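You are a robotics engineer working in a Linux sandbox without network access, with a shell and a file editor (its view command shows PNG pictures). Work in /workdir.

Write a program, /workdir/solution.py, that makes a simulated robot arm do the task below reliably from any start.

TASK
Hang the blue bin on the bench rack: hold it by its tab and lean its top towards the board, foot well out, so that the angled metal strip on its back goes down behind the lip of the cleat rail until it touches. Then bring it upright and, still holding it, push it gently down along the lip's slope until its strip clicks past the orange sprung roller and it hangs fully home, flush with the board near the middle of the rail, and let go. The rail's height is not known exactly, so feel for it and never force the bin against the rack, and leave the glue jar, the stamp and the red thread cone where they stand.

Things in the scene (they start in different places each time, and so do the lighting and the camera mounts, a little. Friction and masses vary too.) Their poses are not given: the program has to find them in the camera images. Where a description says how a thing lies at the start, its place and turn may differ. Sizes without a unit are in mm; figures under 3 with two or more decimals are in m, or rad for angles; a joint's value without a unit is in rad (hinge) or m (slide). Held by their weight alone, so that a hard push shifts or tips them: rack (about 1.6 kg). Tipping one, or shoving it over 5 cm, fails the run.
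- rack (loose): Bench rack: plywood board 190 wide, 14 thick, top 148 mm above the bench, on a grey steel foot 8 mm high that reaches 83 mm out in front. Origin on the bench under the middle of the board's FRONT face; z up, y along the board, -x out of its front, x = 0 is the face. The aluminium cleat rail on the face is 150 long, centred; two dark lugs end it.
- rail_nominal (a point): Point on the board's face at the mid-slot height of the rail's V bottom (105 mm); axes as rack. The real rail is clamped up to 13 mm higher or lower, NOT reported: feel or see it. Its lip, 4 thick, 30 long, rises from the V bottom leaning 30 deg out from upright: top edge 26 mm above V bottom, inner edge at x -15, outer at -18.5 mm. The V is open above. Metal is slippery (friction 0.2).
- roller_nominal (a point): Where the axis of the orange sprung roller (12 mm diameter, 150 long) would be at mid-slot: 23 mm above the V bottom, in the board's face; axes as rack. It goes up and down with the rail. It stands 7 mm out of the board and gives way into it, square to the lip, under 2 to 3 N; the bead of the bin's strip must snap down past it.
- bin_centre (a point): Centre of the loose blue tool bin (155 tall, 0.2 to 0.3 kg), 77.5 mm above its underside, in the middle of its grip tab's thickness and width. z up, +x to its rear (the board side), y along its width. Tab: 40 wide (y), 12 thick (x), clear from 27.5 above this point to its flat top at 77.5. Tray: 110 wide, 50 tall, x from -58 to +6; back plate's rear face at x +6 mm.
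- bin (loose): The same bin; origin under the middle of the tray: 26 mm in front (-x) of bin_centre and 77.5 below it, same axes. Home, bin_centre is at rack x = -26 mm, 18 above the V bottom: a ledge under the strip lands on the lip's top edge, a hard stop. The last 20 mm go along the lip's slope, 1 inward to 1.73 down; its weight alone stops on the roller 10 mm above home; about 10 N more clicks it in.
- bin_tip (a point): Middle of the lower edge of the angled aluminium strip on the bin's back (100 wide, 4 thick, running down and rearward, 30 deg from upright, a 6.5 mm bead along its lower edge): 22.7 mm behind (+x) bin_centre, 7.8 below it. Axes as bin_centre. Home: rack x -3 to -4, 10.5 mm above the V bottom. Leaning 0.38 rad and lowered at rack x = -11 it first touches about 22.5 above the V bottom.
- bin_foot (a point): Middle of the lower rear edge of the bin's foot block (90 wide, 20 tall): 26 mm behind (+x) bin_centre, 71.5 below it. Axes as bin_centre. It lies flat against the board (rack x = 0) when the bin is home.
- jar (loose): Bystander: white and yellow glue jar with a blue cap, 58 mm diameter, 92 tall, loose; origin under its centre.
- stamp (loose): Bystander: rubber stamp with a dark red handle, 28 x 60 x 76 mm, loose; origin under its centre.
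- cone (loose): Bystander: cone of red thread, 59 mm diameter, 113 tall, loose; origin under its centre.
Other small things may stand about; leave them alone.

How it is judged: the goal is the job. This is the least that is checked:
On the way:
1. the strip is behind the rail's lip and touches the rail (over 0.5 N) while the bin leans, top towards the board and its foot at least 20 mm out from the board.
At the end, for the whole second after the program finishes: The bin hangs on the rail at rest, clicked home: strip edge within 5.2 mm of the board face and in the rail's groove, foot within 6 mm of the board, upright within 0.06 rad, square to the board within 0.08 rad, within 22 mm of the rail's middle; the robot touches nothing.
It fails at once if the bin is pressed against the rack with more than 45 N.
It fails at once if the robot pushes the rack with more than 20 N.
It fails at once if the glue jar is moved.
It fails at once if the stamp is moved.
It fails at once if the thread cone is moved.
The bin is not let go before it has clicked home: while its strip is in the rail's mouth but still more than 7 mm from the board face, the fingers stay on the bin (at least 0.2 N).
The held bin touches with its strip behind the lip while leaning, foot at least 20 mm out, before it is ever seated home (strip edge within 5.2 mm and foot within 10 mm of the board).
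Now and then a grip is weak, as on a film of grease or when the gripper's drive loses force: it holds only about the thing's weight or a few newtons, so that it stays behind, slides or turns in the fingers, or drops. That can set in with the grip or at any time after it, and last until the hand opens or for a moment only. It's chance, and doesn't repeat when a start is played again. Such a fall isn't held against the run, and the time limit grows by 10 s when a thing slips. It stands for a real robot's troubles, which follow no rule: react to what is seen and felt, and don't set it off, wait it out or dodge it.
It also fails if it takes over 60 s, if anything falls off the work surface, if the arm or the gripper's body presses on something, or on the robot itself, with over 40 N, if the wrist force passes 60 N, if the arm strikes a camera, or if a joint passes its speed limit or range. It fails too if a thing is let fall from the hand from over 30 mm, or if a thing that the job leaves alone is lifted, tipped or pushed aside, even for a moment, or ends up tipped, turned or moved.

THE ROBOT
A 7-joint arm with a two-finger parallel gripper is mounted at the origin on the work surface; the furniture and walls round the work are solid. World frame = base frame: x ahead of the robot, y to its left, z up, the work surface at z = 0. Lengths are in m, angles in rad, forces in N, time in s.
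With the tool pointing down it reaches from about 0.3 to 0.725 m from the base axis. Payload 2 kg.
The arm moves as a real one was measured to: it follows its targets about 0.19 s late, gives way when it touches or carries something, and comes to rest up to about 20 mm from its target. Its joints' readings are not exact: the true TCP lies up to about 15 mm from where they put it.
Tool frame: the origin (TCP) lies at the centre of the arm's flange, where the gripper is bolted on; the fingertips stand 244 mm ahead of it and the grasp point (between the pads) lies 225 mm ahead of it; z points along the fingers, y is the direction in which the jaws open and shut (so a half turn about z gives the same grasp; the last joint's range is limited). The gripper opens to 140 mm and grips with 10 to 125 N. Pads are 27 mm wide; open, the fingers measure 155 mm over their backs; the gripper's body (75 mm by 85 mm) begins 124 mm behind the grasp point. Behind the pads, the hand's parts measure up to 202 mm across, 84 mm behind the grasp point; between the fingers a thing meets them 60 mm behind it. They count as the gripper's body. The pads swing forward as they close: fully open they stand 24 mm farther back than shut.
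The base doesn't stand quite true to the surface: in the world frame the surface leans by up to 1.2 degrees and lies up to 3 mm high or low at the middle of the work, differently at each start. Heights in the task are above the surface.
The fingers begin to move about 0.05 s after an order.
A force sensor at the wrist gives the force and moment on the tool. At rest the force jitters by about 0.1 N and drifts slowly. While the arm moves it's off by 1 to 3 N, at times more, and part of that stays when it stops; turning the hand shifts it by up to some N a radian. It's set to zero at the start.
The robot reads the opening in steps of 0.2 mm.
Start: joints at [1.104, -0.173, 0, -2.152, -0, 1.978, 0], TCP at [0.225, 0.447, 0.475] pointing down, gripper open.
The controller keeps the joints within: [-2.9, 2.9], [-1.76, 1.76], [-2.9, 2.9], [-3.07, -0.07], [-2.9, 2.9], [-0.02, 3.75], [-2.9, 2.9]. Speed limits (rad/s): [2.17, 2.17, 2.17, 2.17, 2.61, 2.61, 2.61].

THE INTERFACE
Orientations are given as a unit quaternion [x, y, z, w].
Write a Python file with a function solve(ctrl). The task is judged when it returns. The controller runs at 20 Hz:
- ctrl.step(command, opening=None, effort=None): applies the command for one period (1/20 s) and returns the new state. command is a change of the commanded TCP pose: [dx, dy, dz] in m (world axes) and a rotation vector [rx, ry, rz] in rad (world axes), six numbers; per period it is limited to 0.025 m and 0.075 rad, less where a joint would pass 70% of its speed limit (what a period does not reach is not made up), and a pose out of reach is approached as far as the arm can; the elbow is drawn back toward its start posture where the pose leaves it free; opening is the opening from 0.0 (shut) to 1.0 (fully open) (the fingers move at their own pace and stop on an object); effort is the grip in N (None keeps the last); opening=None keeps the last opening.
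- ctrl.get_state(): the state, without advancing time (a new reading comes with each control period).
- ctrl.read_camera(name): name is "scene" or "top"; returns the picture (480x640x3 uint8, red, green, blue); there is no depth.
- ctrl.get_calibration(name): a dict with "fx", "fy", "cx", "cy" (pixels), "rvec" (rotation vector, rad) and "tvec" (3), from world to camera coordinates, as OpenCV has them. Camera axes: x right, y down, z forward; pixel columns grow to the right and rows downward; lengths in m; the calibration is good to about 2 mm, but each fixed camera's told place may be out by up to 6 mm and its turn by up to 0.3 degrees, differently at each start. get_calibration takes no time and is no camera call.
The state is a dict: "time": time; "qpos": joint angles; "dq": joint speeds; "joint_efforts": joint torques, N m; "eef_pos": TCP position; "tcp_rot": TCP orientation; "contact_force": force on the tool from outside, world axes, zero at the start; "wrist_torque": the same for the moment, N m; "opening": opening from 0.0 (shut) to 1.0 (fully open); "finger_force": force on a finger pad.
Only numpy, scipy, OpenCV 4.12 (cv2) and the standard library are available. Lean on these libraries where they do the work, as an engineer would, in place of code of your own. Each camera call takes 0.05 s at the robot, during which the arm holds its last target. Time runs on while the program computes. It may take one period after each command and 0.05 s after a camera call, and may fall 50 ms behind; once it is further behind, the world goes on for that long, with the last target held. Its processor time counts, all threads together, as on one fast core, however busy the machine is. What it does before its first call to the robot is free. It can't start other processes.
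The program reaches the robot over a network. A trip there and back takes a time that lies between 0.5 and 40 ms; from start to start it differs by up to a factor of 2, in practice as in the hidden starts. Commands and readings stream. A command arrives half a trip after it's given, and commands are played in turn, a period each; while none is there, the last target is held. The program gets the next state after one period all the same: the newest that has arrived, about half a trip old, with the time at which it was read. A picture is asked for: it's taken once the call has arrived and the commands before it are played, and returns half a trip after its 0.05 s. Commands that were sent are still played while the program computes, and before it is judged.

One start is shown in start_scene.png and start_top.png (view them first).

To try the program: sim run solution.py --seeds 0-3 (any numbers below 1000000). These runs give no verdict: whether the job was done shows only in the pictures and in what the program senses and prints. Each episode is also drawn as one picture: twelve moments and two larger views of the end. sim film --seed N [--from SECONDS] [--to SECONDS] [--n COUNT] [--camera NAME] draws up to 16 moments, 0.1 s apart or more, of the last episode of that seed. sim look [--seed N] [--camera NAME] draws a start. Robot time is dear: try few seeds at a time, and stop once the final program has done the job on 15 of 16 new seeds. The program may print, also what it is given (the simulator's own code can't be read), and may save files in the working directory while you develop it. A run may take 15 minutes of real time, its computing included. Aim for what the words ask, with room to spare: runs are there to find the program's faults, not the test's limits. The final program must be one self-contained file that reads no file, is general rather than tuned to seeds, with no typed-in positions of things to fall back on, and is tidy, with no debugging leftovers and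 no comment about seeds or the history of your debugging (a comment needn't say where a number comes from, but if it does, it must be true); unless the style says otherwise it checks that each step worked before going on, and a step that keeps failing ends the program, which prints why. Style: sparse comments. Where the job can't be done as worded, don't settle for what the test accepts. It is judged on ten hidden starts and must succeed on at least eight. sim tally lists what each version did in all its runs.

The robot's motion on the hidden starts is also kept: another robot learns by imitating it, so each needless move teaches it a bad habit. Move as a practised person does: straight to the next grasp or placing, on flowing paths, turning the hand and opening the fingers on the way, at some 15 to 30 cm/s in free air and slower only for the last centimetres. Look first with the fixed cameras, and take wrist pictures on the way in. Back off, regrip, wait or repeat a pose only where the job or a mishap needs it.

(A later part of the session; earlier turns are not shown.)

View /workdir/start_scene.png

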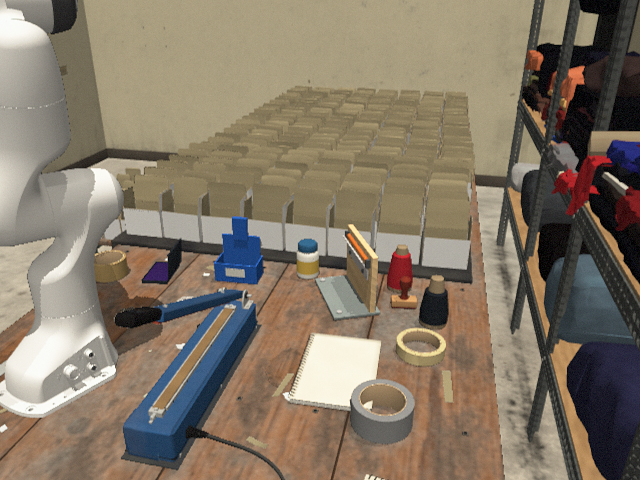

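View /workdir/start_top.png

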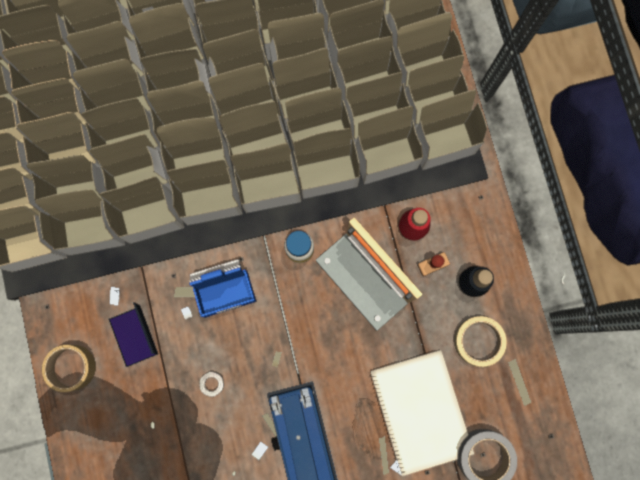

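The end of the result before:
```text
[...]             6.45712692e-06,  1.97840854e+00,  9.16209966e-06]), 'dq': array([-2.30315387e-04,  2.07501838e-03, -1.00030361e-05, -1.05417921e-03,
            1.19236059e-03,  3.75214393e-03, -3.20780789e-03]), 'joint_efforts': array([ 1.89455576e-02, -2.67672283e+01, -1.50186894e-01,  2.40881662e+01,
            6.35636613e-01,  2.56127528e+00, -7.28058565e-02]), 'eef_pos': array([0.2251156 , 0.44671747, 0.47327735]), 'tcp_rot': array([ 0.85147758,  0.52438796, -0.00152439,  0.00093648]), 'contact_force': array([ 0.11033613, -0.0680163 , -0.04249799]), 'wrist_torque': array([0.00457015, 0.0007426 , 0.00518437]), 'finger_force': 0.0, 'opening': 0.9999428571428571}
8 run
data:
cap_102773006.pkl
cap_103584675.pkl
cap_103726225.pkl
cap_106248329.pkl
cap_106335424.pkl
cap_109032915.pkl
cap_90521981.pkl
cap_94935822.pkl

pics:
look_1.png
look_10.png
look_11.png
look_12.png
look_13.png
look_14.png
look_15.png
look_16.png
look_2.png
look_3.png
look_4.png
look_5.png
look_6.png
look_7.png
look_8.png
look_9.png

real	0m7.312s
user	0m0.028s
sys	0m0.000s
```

```bash
cd /workdir; i=0; for k in 106335424 102773006 106248329 103584675 109032915 103726225 94935822 90521981; do mv data/cap_$k.pkl data/s$i.pkl; i=$((i+1)); done
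cat > zoom.py <<'E'
import pickle,cv2,numpy as np
def load(i): return pickle.load(open(f'data/s{i}.pkl','rb'))
for n in ('scene','top'):
    c=load(0)[n][1]; R=cv2.Rodrigues(c['rvec'])[0]; print(n,-R.T@c['tvec'],R)
rows=[]
for i in (0,1,2):
    d=load(i)
    rows.append(cv2.resize(d['scene'][0][200:325,190:400,::-1],None,fx=6,fy=6,interpolation=cv2.INTER_CUBIC))
cv2.imwrite('z1.png',np.vstack(rows[1:]))
rows=[]
for i in (1,2):
    d=load(i)
    rows.append(cv2.resize(d['top'][0][195:335,180:450,::-1],None,fx=5,fy=5,interpolation=cv2.INTER_CUBIC))
cv2.imwrite('z2.png',np.vstack(rows))
E
python3 zoom.py
```

View /workdir/z1.png

View /workdir/z2.png

```text
scene [-0.57099709 -0.82849849  0.66185176] [[ 0.44273285 -0.89576047 -0.04001019]
 [-0.39468971 -0.15462218 -0.90571078]
 [ 0.80511345  0.41677952 -0.42200375]]
top [ 0.35461136 -0.25357164  1.40663964] [[ 0.00263997 -0.99995518 -0.00909178]
 [-0.99148922 -0.00143399 -0.1301809 ]
 [ 0.13016203  0.00935808 -0.99144857]]
```

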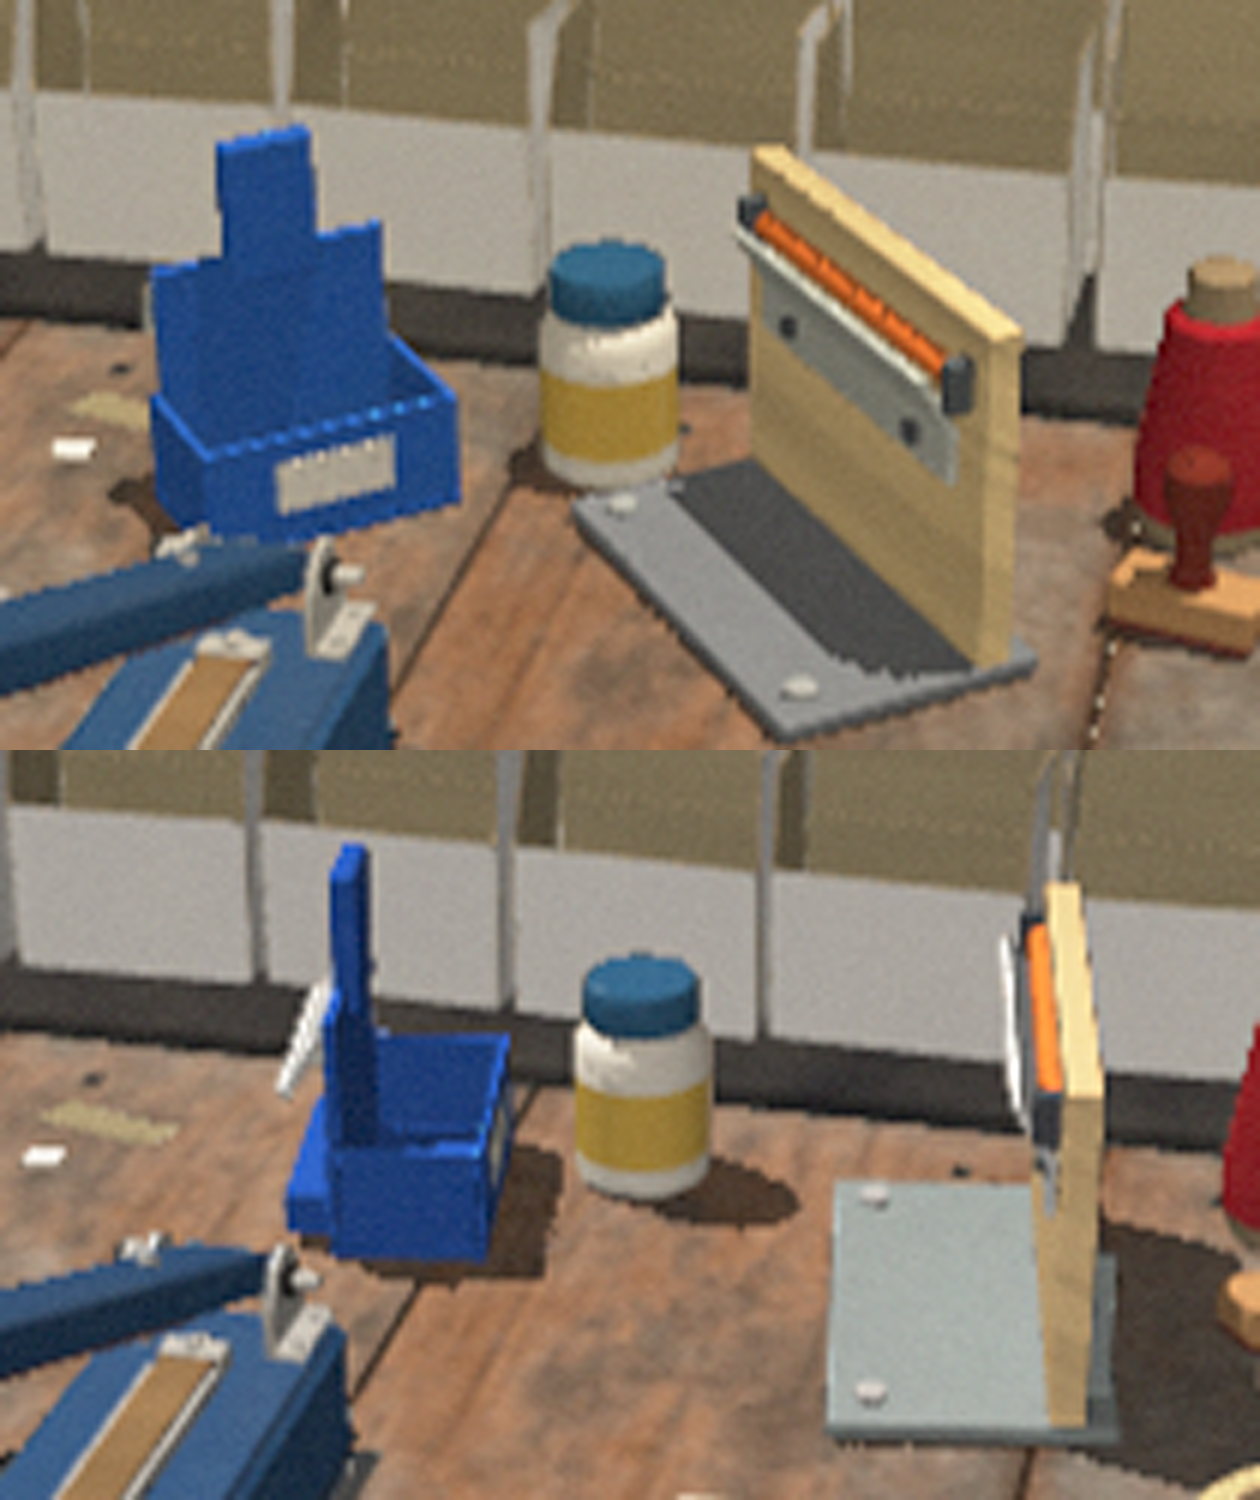

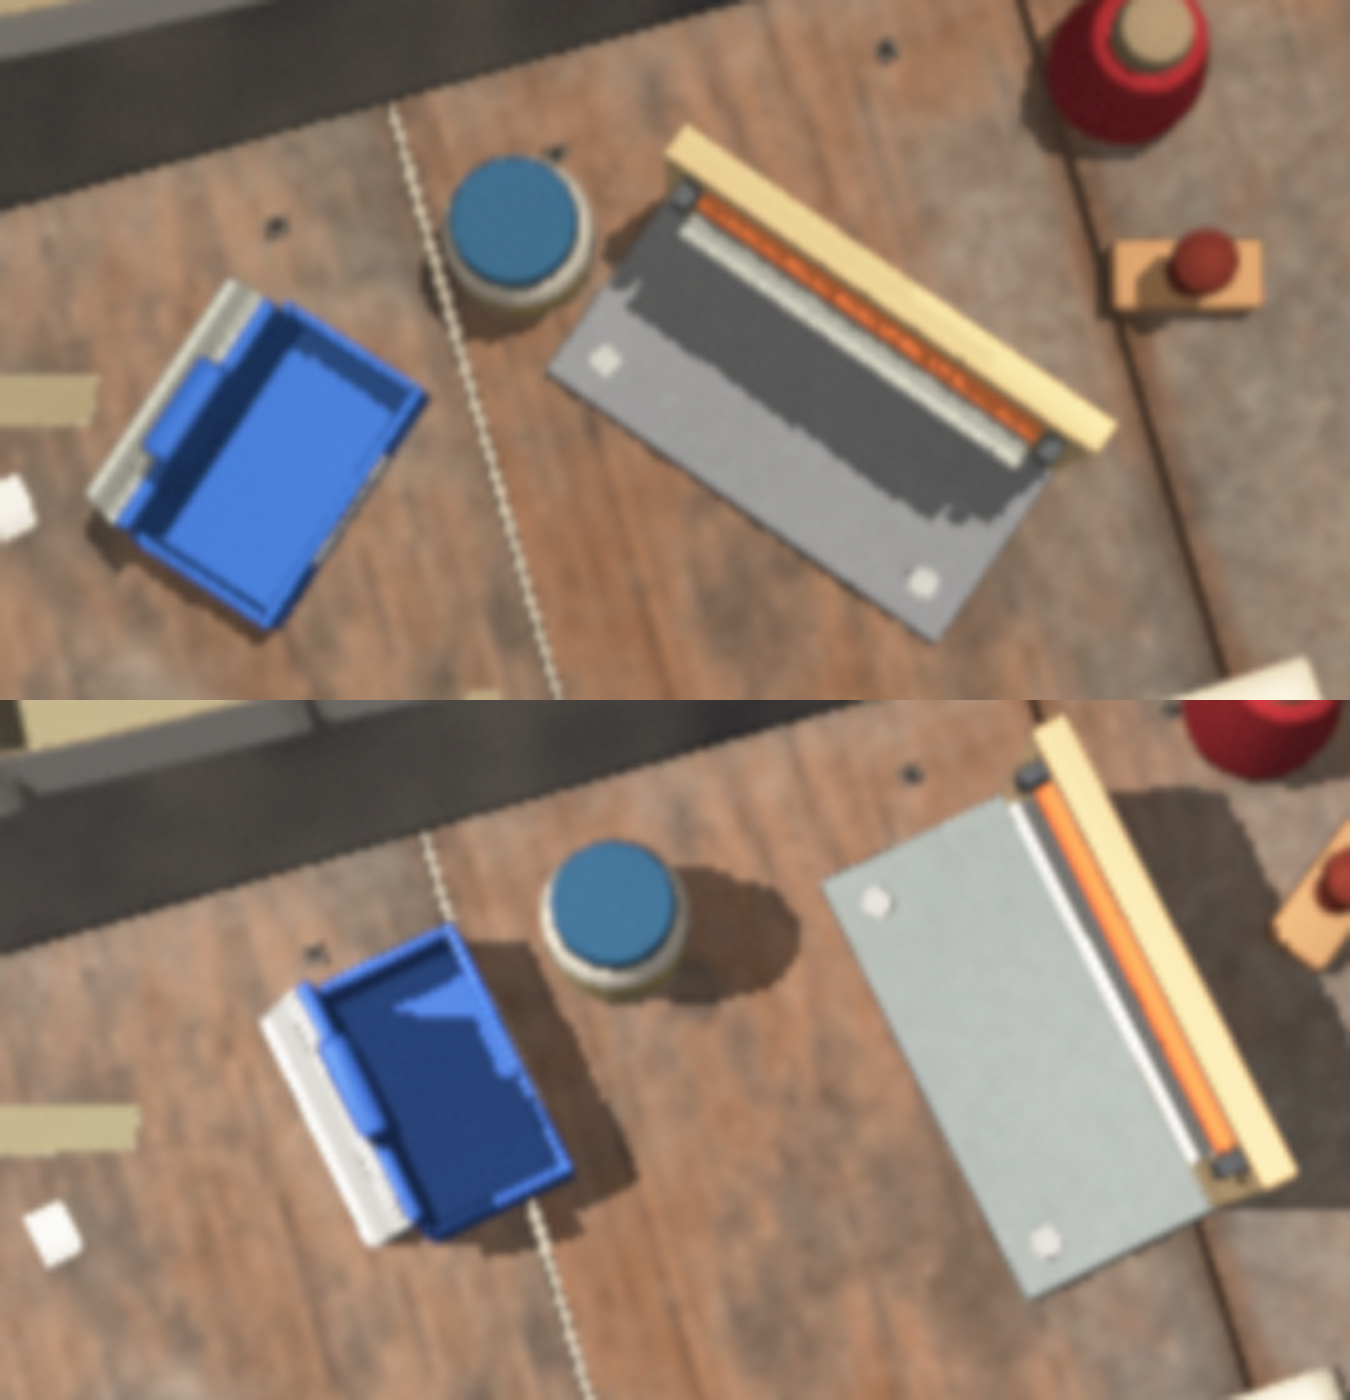

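```bash
cd /workdir; cat > col.py <<'E'
import pickle,cv2,numpy as np
rows=[]
for i in range(8):
    d=pickle.load(open(f'data/s{i}.pkl','rb'))
    r=[]
    for n,sl in (('top',np.s_[180:400,150:500]),('scene',np.s_[160:380,120:470])):
        im=d[n][0][sl]; h=cv2.cvtColor(im,cv2.COLOR_RGB2HSV)
        o=(im[...,::-1]*0.35).astype(np.uint8)
        H,S,V=[h[...,k].astype(int) for k in range(3)]
        o[(H>=107)&(H<=120)&(S>130)&(V>40)]=(255,80,0)
        o[(H>=96)&(H<107)&(S>100)&(V>40)]=(255,255,0)
        o[(H>=6)&(H<=18)&(S>160)&(V>120)]=(0,120,255)
        o[(H>=17)&(H<=32)&(S>50)&(S<150)&(V>190)]=(0,255,255)
        r.append(o)
    rows.append(np.hstack(r))
cv2.imwrite('z1.png',np.hstack([np.vstack(rows[:4]),np.vstack(rows[4:])]))
E
python3 col.py
```

View /workdir/z1.png

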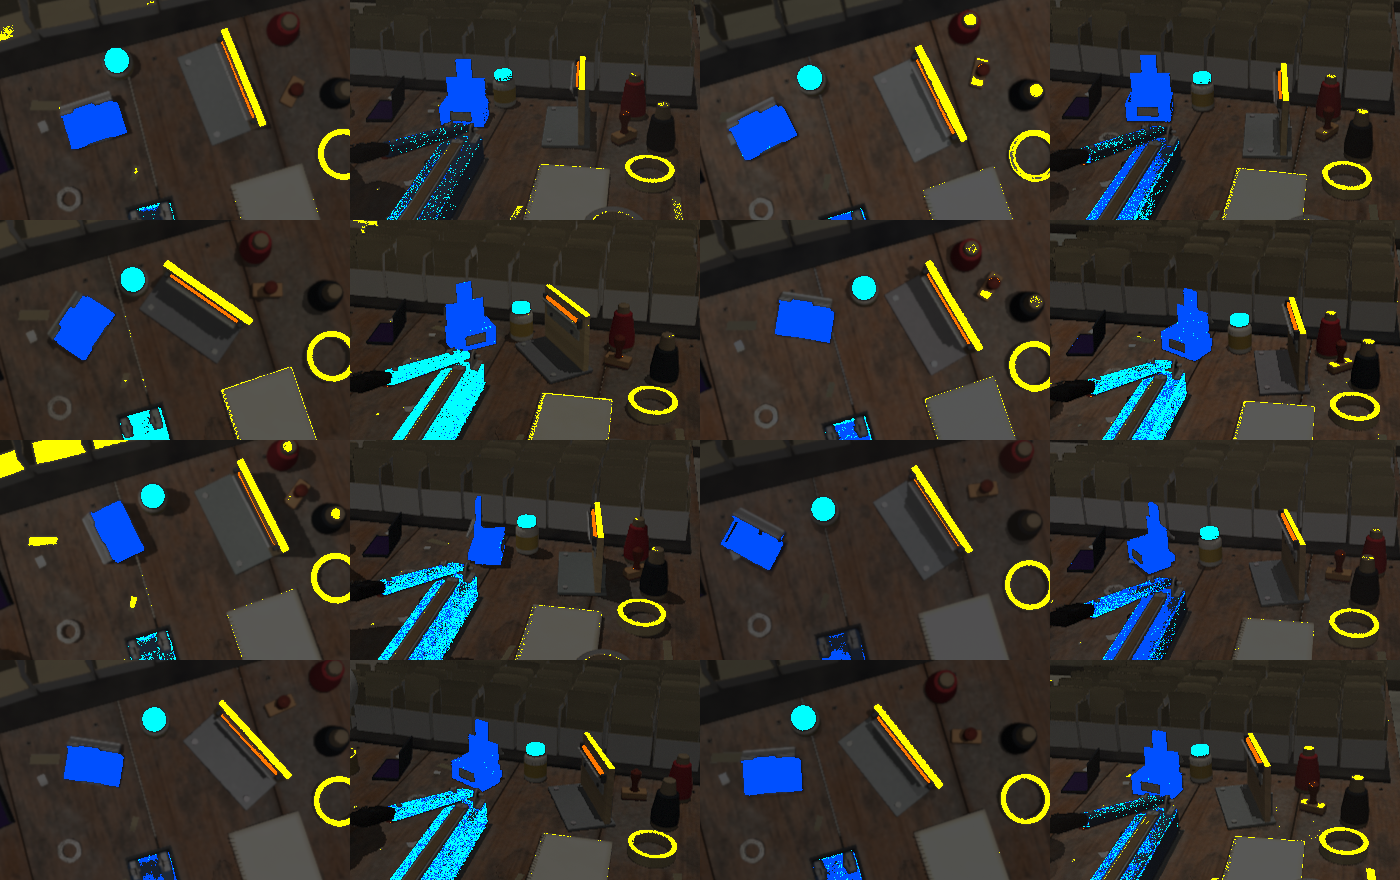

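```bash
cd /workdir; cat > vis.py <<'E'
import cv2
import numpy as np
from scipy.ndimage import map_coordinates
from scipy.spatial.transform import Rotation

MM = 1e-3


def rot(v):
    return cv2.Rodrigues(np.asarray(v, float))[0]


def pose(p=(0, 0, 0), r=(0, 0, 0)):
    T = np.eye(4)
    T[:3, :3], T[:3, 3] = rot(r), p
    return T


def apply(T, p):
    return np.asarray(p) @ T[:3, :3].T + T[:3, 3]


inv = np.linalg.inv


def box(x, y, z, at=np.eye(4)):
    """A box between limits in mm, as (pose, half sizes)."""
    lim = np.array([x, y, z], float) * MM
    return at @ pose(lim.mean(1)), (lim[:, 1] - lim[:, 0]) / 2


SIGNS = np.array([[i, j, k] for i in (-1, 1) for j in (-1, 1) for k in (-1, 1)])


def corners(b):
    return apply(b[0], SIGNS * b[1])


def edge_samples(boxes, pitch=4 * MM):
    points, tangents = [], []
    for T, half in boxes:
        for axis in range(3):
            n = int(2 * half[axis] / pitch)
            for s in SIGNS[SIGNS[:, axis] > 0]:
                p = np.tile(s * half, (n, 1))
                p[:, axis] *= (2 * np.arange(n) + 1) / max(n, 1) - 1
                points.append(apply(T, p))
                tangents.append(np.tile(T[:3, axis], (n, 1)))
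    return np.vstack(points), np.vstack(tangents)


def ray_hits(eye, points, boxes, upto):
    """Whether rays from eye through points meet a box before `upto` times their length."""
    hit = np.zeros(len(points), bool)
    for T, half in boxes:
        o = (eye - T[:3, 3]) @ T[:3, :3]
        d = (points - eye) @ T[:3, :3] + 1e-12
        a, b = (-half - o) / d, (half - o) / d
        near, far = np.minimum(a, b).max(1), np.maximum(a, b).min(1)
        hit |= (near < far) & (near < upto)
    return hit


SLOPE = pose(r=(0, -np.pi / 6, 0))
BIN_BLUE = [box((-58, 6), (-55, 55), (-77.5, -27.5)), box((-1, 6), (-50, 50), (-27.5, 27.5)),
            box((-6, 6), (-20, 20), (-27.5, 77.5)), box((6, 26), (-45, 45), (-71.5, -51.5))]
BIN_STRIP = box((-2, 4), (-50, 50), (0, 38), pose((22.7 * MM, 0, -7.8 * MM)) @ SLOPE)
BOARD = box((0, 14), (-95, 95), (8, 148))
FOOT = box((-83, 25), (-95, 95), (0, 8))


class View:
    def __init__(self, image, cal):
        self.rgb = image
        self.hsv = cv2.cvtColor(image, cv2.COLOR_RGB2HSV)
        self.f, self.c = np.array([cal["fx"], cal["fy"]]), np.array([cal["cx"], cal["cy"]])
        self.T = pose(np.ravel(cal["tvec"]), np.ravel(cal["rvec"]))

    def project(self, p, T=np.eye(4)):
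        q = apply(self.T @ T, p)
        return q[..., :2] / q[..., 2:] * self.f + self.c

    def at_height(self, uv, z):
        C = inv(self.T)
        uv = np.atleast_2d(uv)
        d = np.c_[(uv - self.c) / self.f, np.ones(len(uv))] @ C[:3, :3].T
        return C[:3, 3] + d * (z - C[2, 3]) / d[:, 2:]

    def mask(self, lo, hi):
        return cv2.inRange(self.hsv, lo, hi)
E
cat > t1.py <<'E'
from vis import *
import pickle
for i in range(8):
    d=pickle.load(open(f'data/s{i}.pkl','rb'))
    for n in ('top','scene'):
        v=View(*d[n]); m=v.mask((100,100,30),(125,255,255)); m[:190]=0; m[:,:150]=0; m[:,450:]=0
        b=m.copy(); s=m.copy()
        if n=='top': b[350:]=0; s[:350]=0
        else: b[280:]=0; s[:295]=0
        k=np.ones((3,3),np.uint8)
        for nm,x in (('bin',b),('seal',s)):
            x=cv2.erode(x,k)>0
            print(i,n,nm,np.percentile(v.hsv[x],[5,50,95],axis=0).T.astype(int).tolist(),end=' ')
        print()
E
python3 t1.py
```

```text
0 top bin [[103, 109, 110], [141, 164, 178], [94, 186, 223]] 0 top seal [[106, 107, 107], [120, 128, 135], [116, 131, 151]] 
0 scene bin [[105, 111, 112], [135, 150, 164], [108, 118, 154]] 0 scene seal [[106, 107, 109], [106, 123, 131], [86, 141, 146]] 
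1 top bin [[102, 109, 109], [137, 169, 181], [87, 204, 219]] 1 top seal [[105, 106, 106], [116, 125, 134], [113, 125, 137]] 
1 scene bin [[102, 108, 109], [149, 188, 200], [106, 125, 157]] 1 scene seal [[103, 105, 106], [123, 138, 158], [75, 114, 130]] 
2 top bin [[103, 110, 110], [140, 169, 176], [90, 122, 229]] 2 top seal [[106, 107, 107], [120, 128, 136], [112, 140, 152]] 
2 scene bin [[102, 110, 111], [151, 191, 205], [74, 119, 189]] 2 scene seal [[104, 106, 108], [129, 142, 166], [60, 98, 139]] 
3 top bin [[104, 109, 110], [135, 142, 168], [109, 226, 234]] 3 top seal [[107, 107, 108], [122, 132, 139], [116, 127, 162]] 
3 scene bin [[103, 109, 110], [152, 188, 210], [82, 92, 146]] 3 scene seal [[104, 106, 108], [129, 143, 166], [62, 113, 137]] 
4 top bin [[103, 108, 109], [144, 158, 185], [76, 207, 246]] 4 top seal [[107, 108, 108], [136, 144, 149], [123, 143, 146]] 
4 scene bin [[103, 110, 111], [135, 159, 172], [105, 115, 152]] 4 scene seal [[104, 107, 108], [119, 144, 164], [55, 137, 145]] 
5 top bin [[102, 109, 110], [141, 156, 182], [84, 229, 242]] 5 top seal [[106, 107, 109], [132, 142, 153], [115, 132, 143]] 
5 scene bin [[102, 109, 110], [150, 193, 216], [85, 96, 174]] 5 scene seal [[104, 106, 107], [130, 149, 170], [57, 129, 157]] 
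6 top bin [[105, 111, 113], [131, 157, 162], [91, 161, 223]] 6 top seal [[108, 108, 109], [125, 137, 147], [107, 119, 122]] 
6 scene bin [[104, 110, 112], [130, 182, 198], [104, 112, 182]] 6 scene seal [[105, 107, 109], [121, 145, 162], [66, 126, 149]] 
7 top bin [[103, 110, 110], [145, 170, 186], [91, 194, 225]] 7 top seal [[106, 107, 108], [129, 139, 149], [101, 117, 125]] 
7 scene bin [[103, 111, 113], [135, 159, 179], [94, 106, 173]] 7 scene seal [[106, 107, 108], [110, 129, 138], [79, 153, 159]]
```

```bash
cd /workdir; cat >> vis.py <<'E'

    def edges(self, model, T, reach, outline=False, hide=()):
        """Model edge points seen at pose T, with the picture's edge nearest to each."""
        boxes, points, tangents = model
        eye = inv(self.T @ T)[:3, 3]
        solid = list(boxes) + list(hide)
        keep = ~ray_hits(eye, points, solid, 1 - 1e-4)
        p, t = points[keep], tangents[keep]
        side = np.cross(t, p - eye)
        across = np.linalg.norm(side, axis=1) / np.linalg.norm(p - eye, axis=1)
        side *= 2.5 * MM / np.linalg.norm(side, axis=1, keepdims=True)
        keep = across > 0.3
        if outline:
            left, right = (ray_hits(eye, p + s * side, solid, np.inf) for s in (1, -1))
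            near = ray_hits(eye, p + np.where(left, -0.1, 0.1)[:, None] * side, solid, np.inf)
            keep &= (left != right) & ~near
            side[left] *= -1
        p, side, across = p[keep], side[keep], across[keep]
        uv = self.project(p, T)
        n = self.project(p + side, T) - uv
        n /= np.linalg.norm(n, axis=1, keepdims=True)
        s = np.arange(-reach - 1, reach + 1.01, 0.25)
        at = (uv[:, None] + s[:, None] * n[:, None]).astype(np.float32)
        profile = cv2.remap(self.rgb.astype(np.float32), at[..., 0], at[..., 1], cv2.INTER_LINEAR)
        slope = profile[:, :-4] - profile[:, 4:]
        g = np.maximum(slope @ [-1, 0, 1], 0) if outline else np.linalg.norm(slope, axis=2)
        s = s[2:-2]
        k = 2 + np.argmax((g * np.exp(-(s / (1.2 * reach)) ** 2))[:, 2:-2], axis=1)
        i = np.arange(len(p))
        window = k[:, None] + np.arange(-2, 3)
        peak = g[i[:, None], window] ** 2 + 1e-6
        offset = (peak * s[window]).sum(1) / peak.sum(1)
        weight = np.clip(g[i, k] / 25 - 0.4, 0, 1) * across
        return p, n, ((uv + offset[:, None] * n) * n).sum(1), weight


def model(boxes, also=()):
    return (list(boxes) + list(also), *edge_samples(boxes))


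BIN = model(BIN_BLUE, [BIN_STRIP])
FRAME = model([BOARD, FOOT])
BLUE = (106, 115, 40), (118, 255, 255)


def blobs(mask, least):
    n, labels, stats, _ = cv2.connectedComponentsWithStats(mask)
    return [np.argwhere(labels == k)[:, ::-1].astype(np.float32) for k in range(1, n) if stats[k, 4] >= least]


def silhouette(view, T, shape, origin):
    out = np.zeros(shape, np.uint8)
    for b in BIN_BLUE:
        uv = np.int32((view.project(corners(b), T) - origin) * 8)
        cv2.fillConvexPoly(out, cv2.convexHull(uv), 255, shift=3)
    return out


def overlap(view, blue, T, slack):
    """Best match (0..1) of the bin's silhouette with the blue mask within `slack` pixels."""
    origin = np.int32(view.project(np.zeros(3), T)) - 55
    shape = silhouette(view, T, (110, 110), origin)
    patch = cv2.getRectSubPix(blue, (110 + 2 * slack,) * 2, tuple(origin + 54.5))
    _, best, _, at = cv2.minMaxLoc(cv2.matchTemplate(patch, shape, cv2.TM_CCORR_NORMED))
    return best, np.array(at) - slack


def guess_bin(views):
    top = views[0]
    blue = [v.mask(*BLUE) for v in views]
    best = (0, None)
    for blob in blobs(blue[0], 600):
        if len(blob) > 4500:
            continue
        centre = top.at_height(blob.mean(0), 0.04)[0]
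        (_, _), _, angle = cv2.minAreaRect(top.at_height(blob, 0.04)[:, :2].astype(np.float32))
        for yaw in np.radians(angle + np.add.outer([0, 90, 180, 270], [-10, 0, 10]).ravel()):
            T = pose([*centre[:2], 0], (0, 0, yaw)) @ pose((26 * MM, 0, 77.5 * MM))
            score, shift = overlap(top, blue[0], T, 6)
            T[:3, 3] = top.at_height(top.project(T[:3, 3]) + shift, T[2, 3])[0]
            score *= overlap(views[1], blue[1], T, 8)[0]
            if score > best[0]:
                best = score, T
    return best


def guess_rack(top):
    rollers = [top.at_height(b, 0.128)[:, :2] for b in blobs(top.mask((5, 140, 110), (18, 255, 255)), 25)]
    for blob in blobs(top.mask((17, 45, 170), (32, 160, 255)), 300):
        centre, size, angle = cv2.minAreaRect(top.at_height(blob, 0.148)[:, :2].astype(np.float32))
        if abs(max(size) - 0.19) > 0.02 or min(size) > 0.03:
            continue
        yaw = np.radians(angle + (90 if size[0] > size[1] else 0))
        near = np.vstack(rollers) - centre
        across = near @ [np.cos(yaw), np.sin(yaw)]
        across = across[(np.abs(across) < 0.025) & (np.linalg.norm(near, axis=1) < 0.08)]
        if len(across) > 25:
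            return pose([*centre, 0], (0, 0, yaw + np.pi * (across.mean() > 0))) @ pose((-7 * MM, 0, 0))


def refine(x, sigma, sights, reaches, prior=None):
    """Fit parameters x (Gaussian prior) so that model edges lie on picture edges."""
    prior = x.copy() if prior is None else prior
    for reach in reaches:
        found = [v.edges(m, T, reach, **kw) for v, m, T, kw in sights(x)]

        def misses(x):
            return np.concatenate([(v.project(p, T) * n).sum(1) - c
                                   for (v, _, T, _), (p, n, c, _) in zip(sights(x), found)])
        r = misses(x)
        J = np.array([(misses(x + 0.01 * s * e) - r) / 0.01 for s, e in zip(sigma, np.eye(len(x)))]).T
        weight = np.concatenate([f[3] for f in found])
        step = np.zeros(len(x))
        for scale in (reach, 0.5 * reach, 0.3 * reach, 0.3 * reach):
            w = weight / (1 + ((r + J @ step) / scale) ** 2)
            step = -np.linalg.solve(J.T * w @ J + np.eye(len(x)), J.T * w @ r + (x - prior) / sigma)
        x = x + step * sigma
    return x, np.mean((np.abs(r + J @ step) < 0.8) & (weight > 0.1))
E
cat > draw.py <<'E'
import cv2,numpy as np
def overlay(v,items,crop,s=5):
    x0,y0,x1,y1=crop
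    im=cv2.resize(v.rgb[y0:y1,x0:x1,::-1],None,fx=s,fy=s,interpolation=cv2.INTER_CUBIC)
    for m,T,kw in items:
        p,n,c,w=v.edges(m,T,1.5,**kw)
        for uv,ww in zip(v.project(p,T),w):
            q=((uv-[x0,y0]+.5)*s).astype(int); cv2.circle(im,tuple(map(int,q)),1,(0,255,0) if ww>.2 else (0,0,255),-1)
    return im
E
cat > t2.py <<'E'
from vis import *
from draw import *
import pickle,time
np.set_printoptions(precision=4,suppress=True,linewidth=170)
rows=[]
for i in range(8):
    d=pickle.load(open(f'data/s{i}.pkl','rb'))
    t0=time.process_time()
    views=[View(*d[n]) for n in ('top','scene')]
    sc,B=guess_bin(views); Rk=guess_rack(views[0])
    def poses(x):
        tab=pose((.5,-.2,x[0]),(x[1],x[2],0))@pose((-.5,.2,0))
        return tab@B@pose((x[3],x[4],0),(0,0,x[5])),tab@Rk@pose((x[6],x[7],0),(0,0,x[8]))
    def sights(x):
        b,r=poses(x); out=[]
        for k,v in enumerate(views):
            C=pose(x[9+6*k:12+6*k],x[12+6*k:15+6*k]); C=inv(v.T)@C@v.T
            out+=[(v,BIN,C@b,dict(outline=True)),(v,FRAME,C@r,{})]
        return out
    sig=np.array([.002,.01,.01,.02,.02,.2,.02,.02,.1]+[.003]*3+[.002]*3+[.003]*3+[.002]*3)
    x,q=refine(np.zeros(21),sig,sights,(6,5,4,3,2,1.5,1.5))
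    b,r=poses(x)
    print(i,round(sc,2),round(q,2),b[:3,3],np.degrees(np.arctan2(b[1,0],b[0,0])).round(1),r[:3,3],np.degrees(np.arctan2(r[1,0],r[0,0])).round(1),round(time.process_time()-t0,2));print('   ',x)
    S=sights(x)
    rows.append(np.hstack([overlay(views[0],[s[1:] for s in S[:2]],(170,200,450,340),3),overlay(views[1],[s[1:] for s in S[2:]],(190,190,410,330),3)]))
cv2.imwrite('z1.png',np.vstack(rows[:4]));cv2.imwrite('z2.png',np.vstack(rows[4:]))
E
python3 t2.py
```

View /workdir/z1.png

```text
0 0.79 0.92 [ 0.4428 -0.086   0.0787] 17.6 [ 0.4979 -0.3676 -0.0024] -68.3 0.19
    [-0.0001  0.0134 -0.0036  0.0004  0.001  -0.0099 -0.0003  0.0002  0.0044 -0.0013  0.0001  0.0006  0.0004  0.0006  0.      0.0011 -0.0001 -0.0007  0.0006 -0.0003  0.0016]
1 0.82 0.92 [ 0.4417 -0.0717  0.0779] 55.5 [ 0.4733 -0.3237  0.0005] -36.2 0.12
    [ 0.0002 -0.001   0.0053  0.0014 -0.0056 -0.0126  0.0029 -0.001   0.0008 -0.0016  0.0016 -0.0014 -0.001  -0.0011 -0.0007  0.0024  0.0002  0.0011 -0.0003  0.0021  0.0002]
2 0.73 0.92 [ 0.4569 -0.1226  0.0776] 115.1 [ 0.4961 -0.4149 -0.0046] -65.6 0.12
    [-0.0009  0.0172 -0.0092  0.0019  0.0001  0.0123 -0.0034  0.0011 -0.0003  0.0017 -0.0017  0.0009  0.0007  0.0004 -0.0003 -0.0024  0.0014 -0.0001 -0.0002 -0.001  -0.    ]
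3 0.74 0.91 [ 0.4604 -0.0987  0.0742] -10.0 [ 0.4726 -0.3985 -0.0041] -48.8 0.12
    [-0.0027  0.0034 -0.0238  0.0004  0.0071 -0.0171  0.0001  0.0069  0.0035  0.0029  0.0011  0.0029 -0.0007  0.0018 -0.0012 -0.0024  0.0017  0.0034 -0.0001 -0.0002  0.0003]
4 0.81 0.91 [ 0.4402 -0.0397  0.076 ] 25.3 [ 0.4694 -0.3828  0.0007] -66.1 0.12
    [-0.0008 -0.007   0.006   0.0012  0.0009 -0.0013  0.0021 -0.0007 -0.0028 -0.      0.0005  0.0032 -0.0007 -0.0003  0.0009  0.     -0.0014 -0.0006  0.0007 -0.0004 -0.0011]
5 0.79 0.96 [ 0.4827 -0.1282  0.0757] -10.5 [ 0.4703 -0.4031 -0.0056] -61.1 0.11
    [-0.0027  0.0137 -0.0034  0.0018  0.005  -0.0113  0.0004  0.0046  0.0008  0.0008  0.0017  0.0056 -0.0009  0.0002  0.0007 -0.0003 -0.0002  0.0014  0.0002 -0.0008 -0.0003]
6 0.76 0.95 [ 0.4582 -0.0378  0.0784] -27.3 [ 0.4947 -0.386  -0.0012] -55.8 0.11
    [-0.0003  0.0052  0.0069  0.0029  0.007   0.0601 -0.0026  0.0034 -0.0049  0.0024  0.0012  0.0026 -0.0012  0.0012 -0.0009 -0.002  -0.0028  0.0009  0.002  -0.0003  0.0004]
7 0.75 0.92 [ 0.4408 -0.0836  0.0765] 3.0 [ 0.4586 -0.3351 -0.0057] -52.8 0.11
    [-0.0025  0.0194 -0.014   0.0083  0.0082  0.16   -0.0011  0.005  -0.0033  0.001   0.0003  0.004  -0.0001  0.0004 -0.0017 -0.0011  0.0011  0.0013  0.0001  0.0008  0.001 ]
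```

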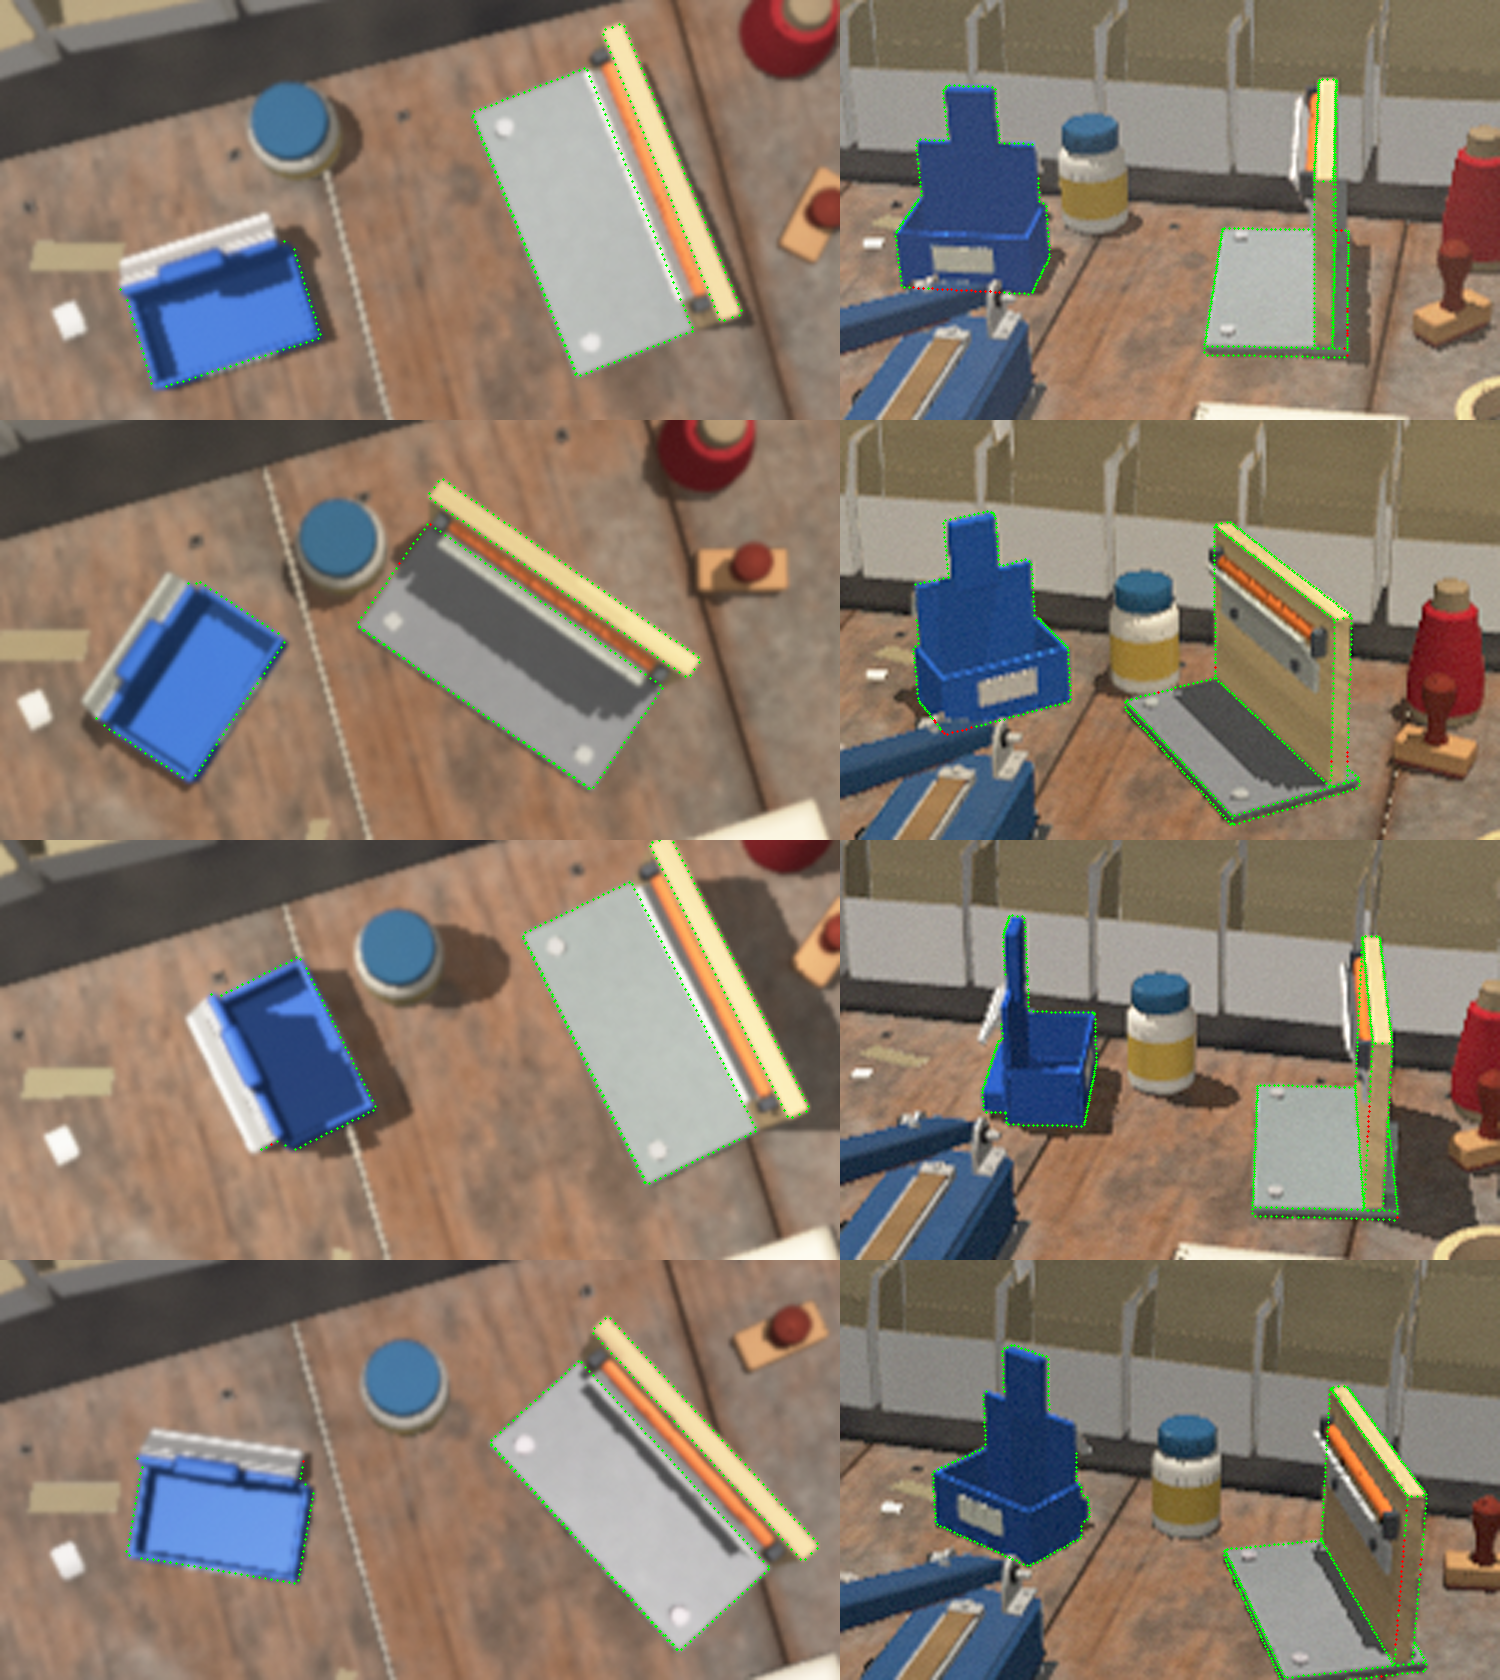

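```bash
cd /workdir; cat > exp1_body.py <<'E'

import pickle
def survey(views):
    sc,B=guess_bin(views); Rk=guess_rack(views[0])
    def poses(x):
        tab=pose((.5,-.2,x[0]),(x[1],x[2],0))@pose((-.5,.2,0))
        return tab@B@pose((x[3],x[4],0),(0,0,x[5])),tab@Rk@pose((x[6],x[7],0),(0,0,x[8]))
    def sights(x):
        b,r=poses(x); out=[]
        for k,v in enumerate(views):
            C=pose(x[9+6*k:12+6*k],x[12+6*k:15+6*k]); C=inv(v.T)@C@v.T
            out+=[(v,BIN,C@b,dict(outline=True)),(v,FRAME,C@r,{})]
        return out
    sig=np.array([.002,.01,.01,.02,.02,.2,.02,.02,.1]+[.003]*3+[.002]*3+[.003]*3+[.002]*3)
    x,q=refine(np.zeros(21),sig,sights,(6,5,4,3,2,1.5,1.5))
    return (*poses(x),[pose(x[9+6*k:12+6*k],x[12+6*k:15+6*k])@v.T for k,v in enumerate(views)])
def logv(R): return Rotation.from_matrix(R).as_rotvec()
def solve(ctrl):
    L=dict(steps=[],shots=[])
    def tcp(s):
        T=np.eye(4);T[:3,:3]=Rotation.from_quat(s['tcp_rot']).as_matrix();T[:3,3]=s['eef_pos'];return T
    S=dict(cmd=tcp(ctrl.get_state()))
    def shot(tag):
        L['shots'].append((tag,ctrl.get_state(),{n:(ctrl.read_camera(n),ctrl.get_calibration(n)) for n in ('top','scene')}))
        return [View(*L['shots'][-1][2][n]) for n in ('top','scene')]
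    def send(T,op=None,ef=None):
        c=S['cmd']; s=ctrl.step(np.r_[T[:3,3]-c[:3,3],logv(T[:3,:3]@c[:3,:3].T)],op,ef); S['cmd']=T; L['steps'].append((T,s)); return s
    def move(T,dur,op=None,turn=None):
        A=S['cmd']; n=int(dur*20); r=logv(T[:3,:3]@A[:3,:3].T)
        if turn is not None and r[2]*turn<0 and abs(turn)>2: r=r*(1-2*np.pi/np.linalg.norm(r))
        for k in range(1,n+1):
            u=k/n; u=u*u*(3-2*u); X=np.eye(4); X[:3,:3]=rot(r*u)@A[:3,:3]; X[:3,3]=A[:3,3]+u*(T[:3,3]-A[:3,3]); send(X,op)
    def wait(t,op=None,ef=None):
        for k in range(int(t*20)): send(S['cmd'],op,ef)
    def fix(T):
        for k in range(2):
            M=tcp(ctrl.get_state()); X=S['cmd'].copy(); X[:3,3]+=T[:3,3]-M[:3,3]; X[:3,:3]=T[:3,:3]@M[:3,:3].T@X[:3,:3]; move(X,.3); wait(.5)
    views=shot('start'); B,Rk,cams=survey(views); L['B'],L['R'],L['cams']=B,Rk,cams
    G=np.eye(4); G[:3,:3]=np.array([[0,-1,0],[-1,0,0],[0,0,-1]]); G[:3,3]=(0,0,.058+.225)
    # tool x = -bin y
    H=B@pose((0,0,.055))@G
    move(H,3,.45); wait(.7); fix(H); shot('above')
    H=B@G; move(H,.8); wait(.5); fix(H); shot('around')
    wait(1.2,0.,60); shot('closed')
    H=B@pose((0,0,.12))@G; move(H,1.); wait(.7); shot('lifted')
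    D=Rk@pose((-.011,0,.175),(0,.36,0))@pose((-.0227,0,.0078))
    turn=np.arctan2(Rk[1,0],Rk[0,0])-np.arctan2(B[1,0],B[0,0])
    H=D@G; move(H,3,turn=turn); wait(.7); fix(H); shot('hover')
    for d in ((0,0,-1),(0,0,1),(-1,0,0),(1,0,0)):
        for k in range(20): send(pose(Rk[:3,:3]@d*.0005)@S['cmd'])
        wait(.4)
    shot('hover2')
    pickle.dump(L,open('data/e1_%d.pkl'%int(abs(B[1,3])*1000),'wb'))
E
cat vis.py exp1_body.py > exp1.py; sim run exp1.py --seeds 0-2; ls data pics
```

```text
seed 0: ran (24.13 s, 0.12 s of it while the program computed)
  peaks (forces smoothed over 0.04 s; joint_speed as a share of its limit): {'wrist_N': 3.82, 'joint_speed': 0.28}
seed 1: ran (24.15 s, 0.13 s of it while the program computed)
  peaks (forces smoothed over 0.04 s; joint_speed as a share of its limit): {'wrist_N': 5.37, 'joint_speed': 0.24}
seed 2: ran (24.14 s, 0.12 s of it while the program computed)
  peaks (forces smoothed over 0.04 s; joint_speed as a share of its limit): {'wrist_N': 7.59, 'joint_speed': 0.46}
seed 0 drawn, picture: /workdir/pics/film_11_0.png
seed 1 drawn, picture: /workdir/pics/film_11_1.png
seed 2 drawn, picture: /workdir/pics/film_11_2.png
3 run
data:
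e1_122.pkl
e1_71.pkl
e1_86.pkl
s0.pkl
s1.pkl
s2.pkl
s3.pkl
s4.pkl
s5.pkl
s6.pkl
s7.pkl

pics:
film_11_0.png
film_11_1.png
film_11_2.png
look_1.png
look_10.png
look_11.png
look_12.png
look_13.png
look_14.png
look_15.png
look_16.png
look_2.png
look_3.png
look_4.png
look_5.png
look_6.png
look_7.png
look_8.png
look_9.png
```

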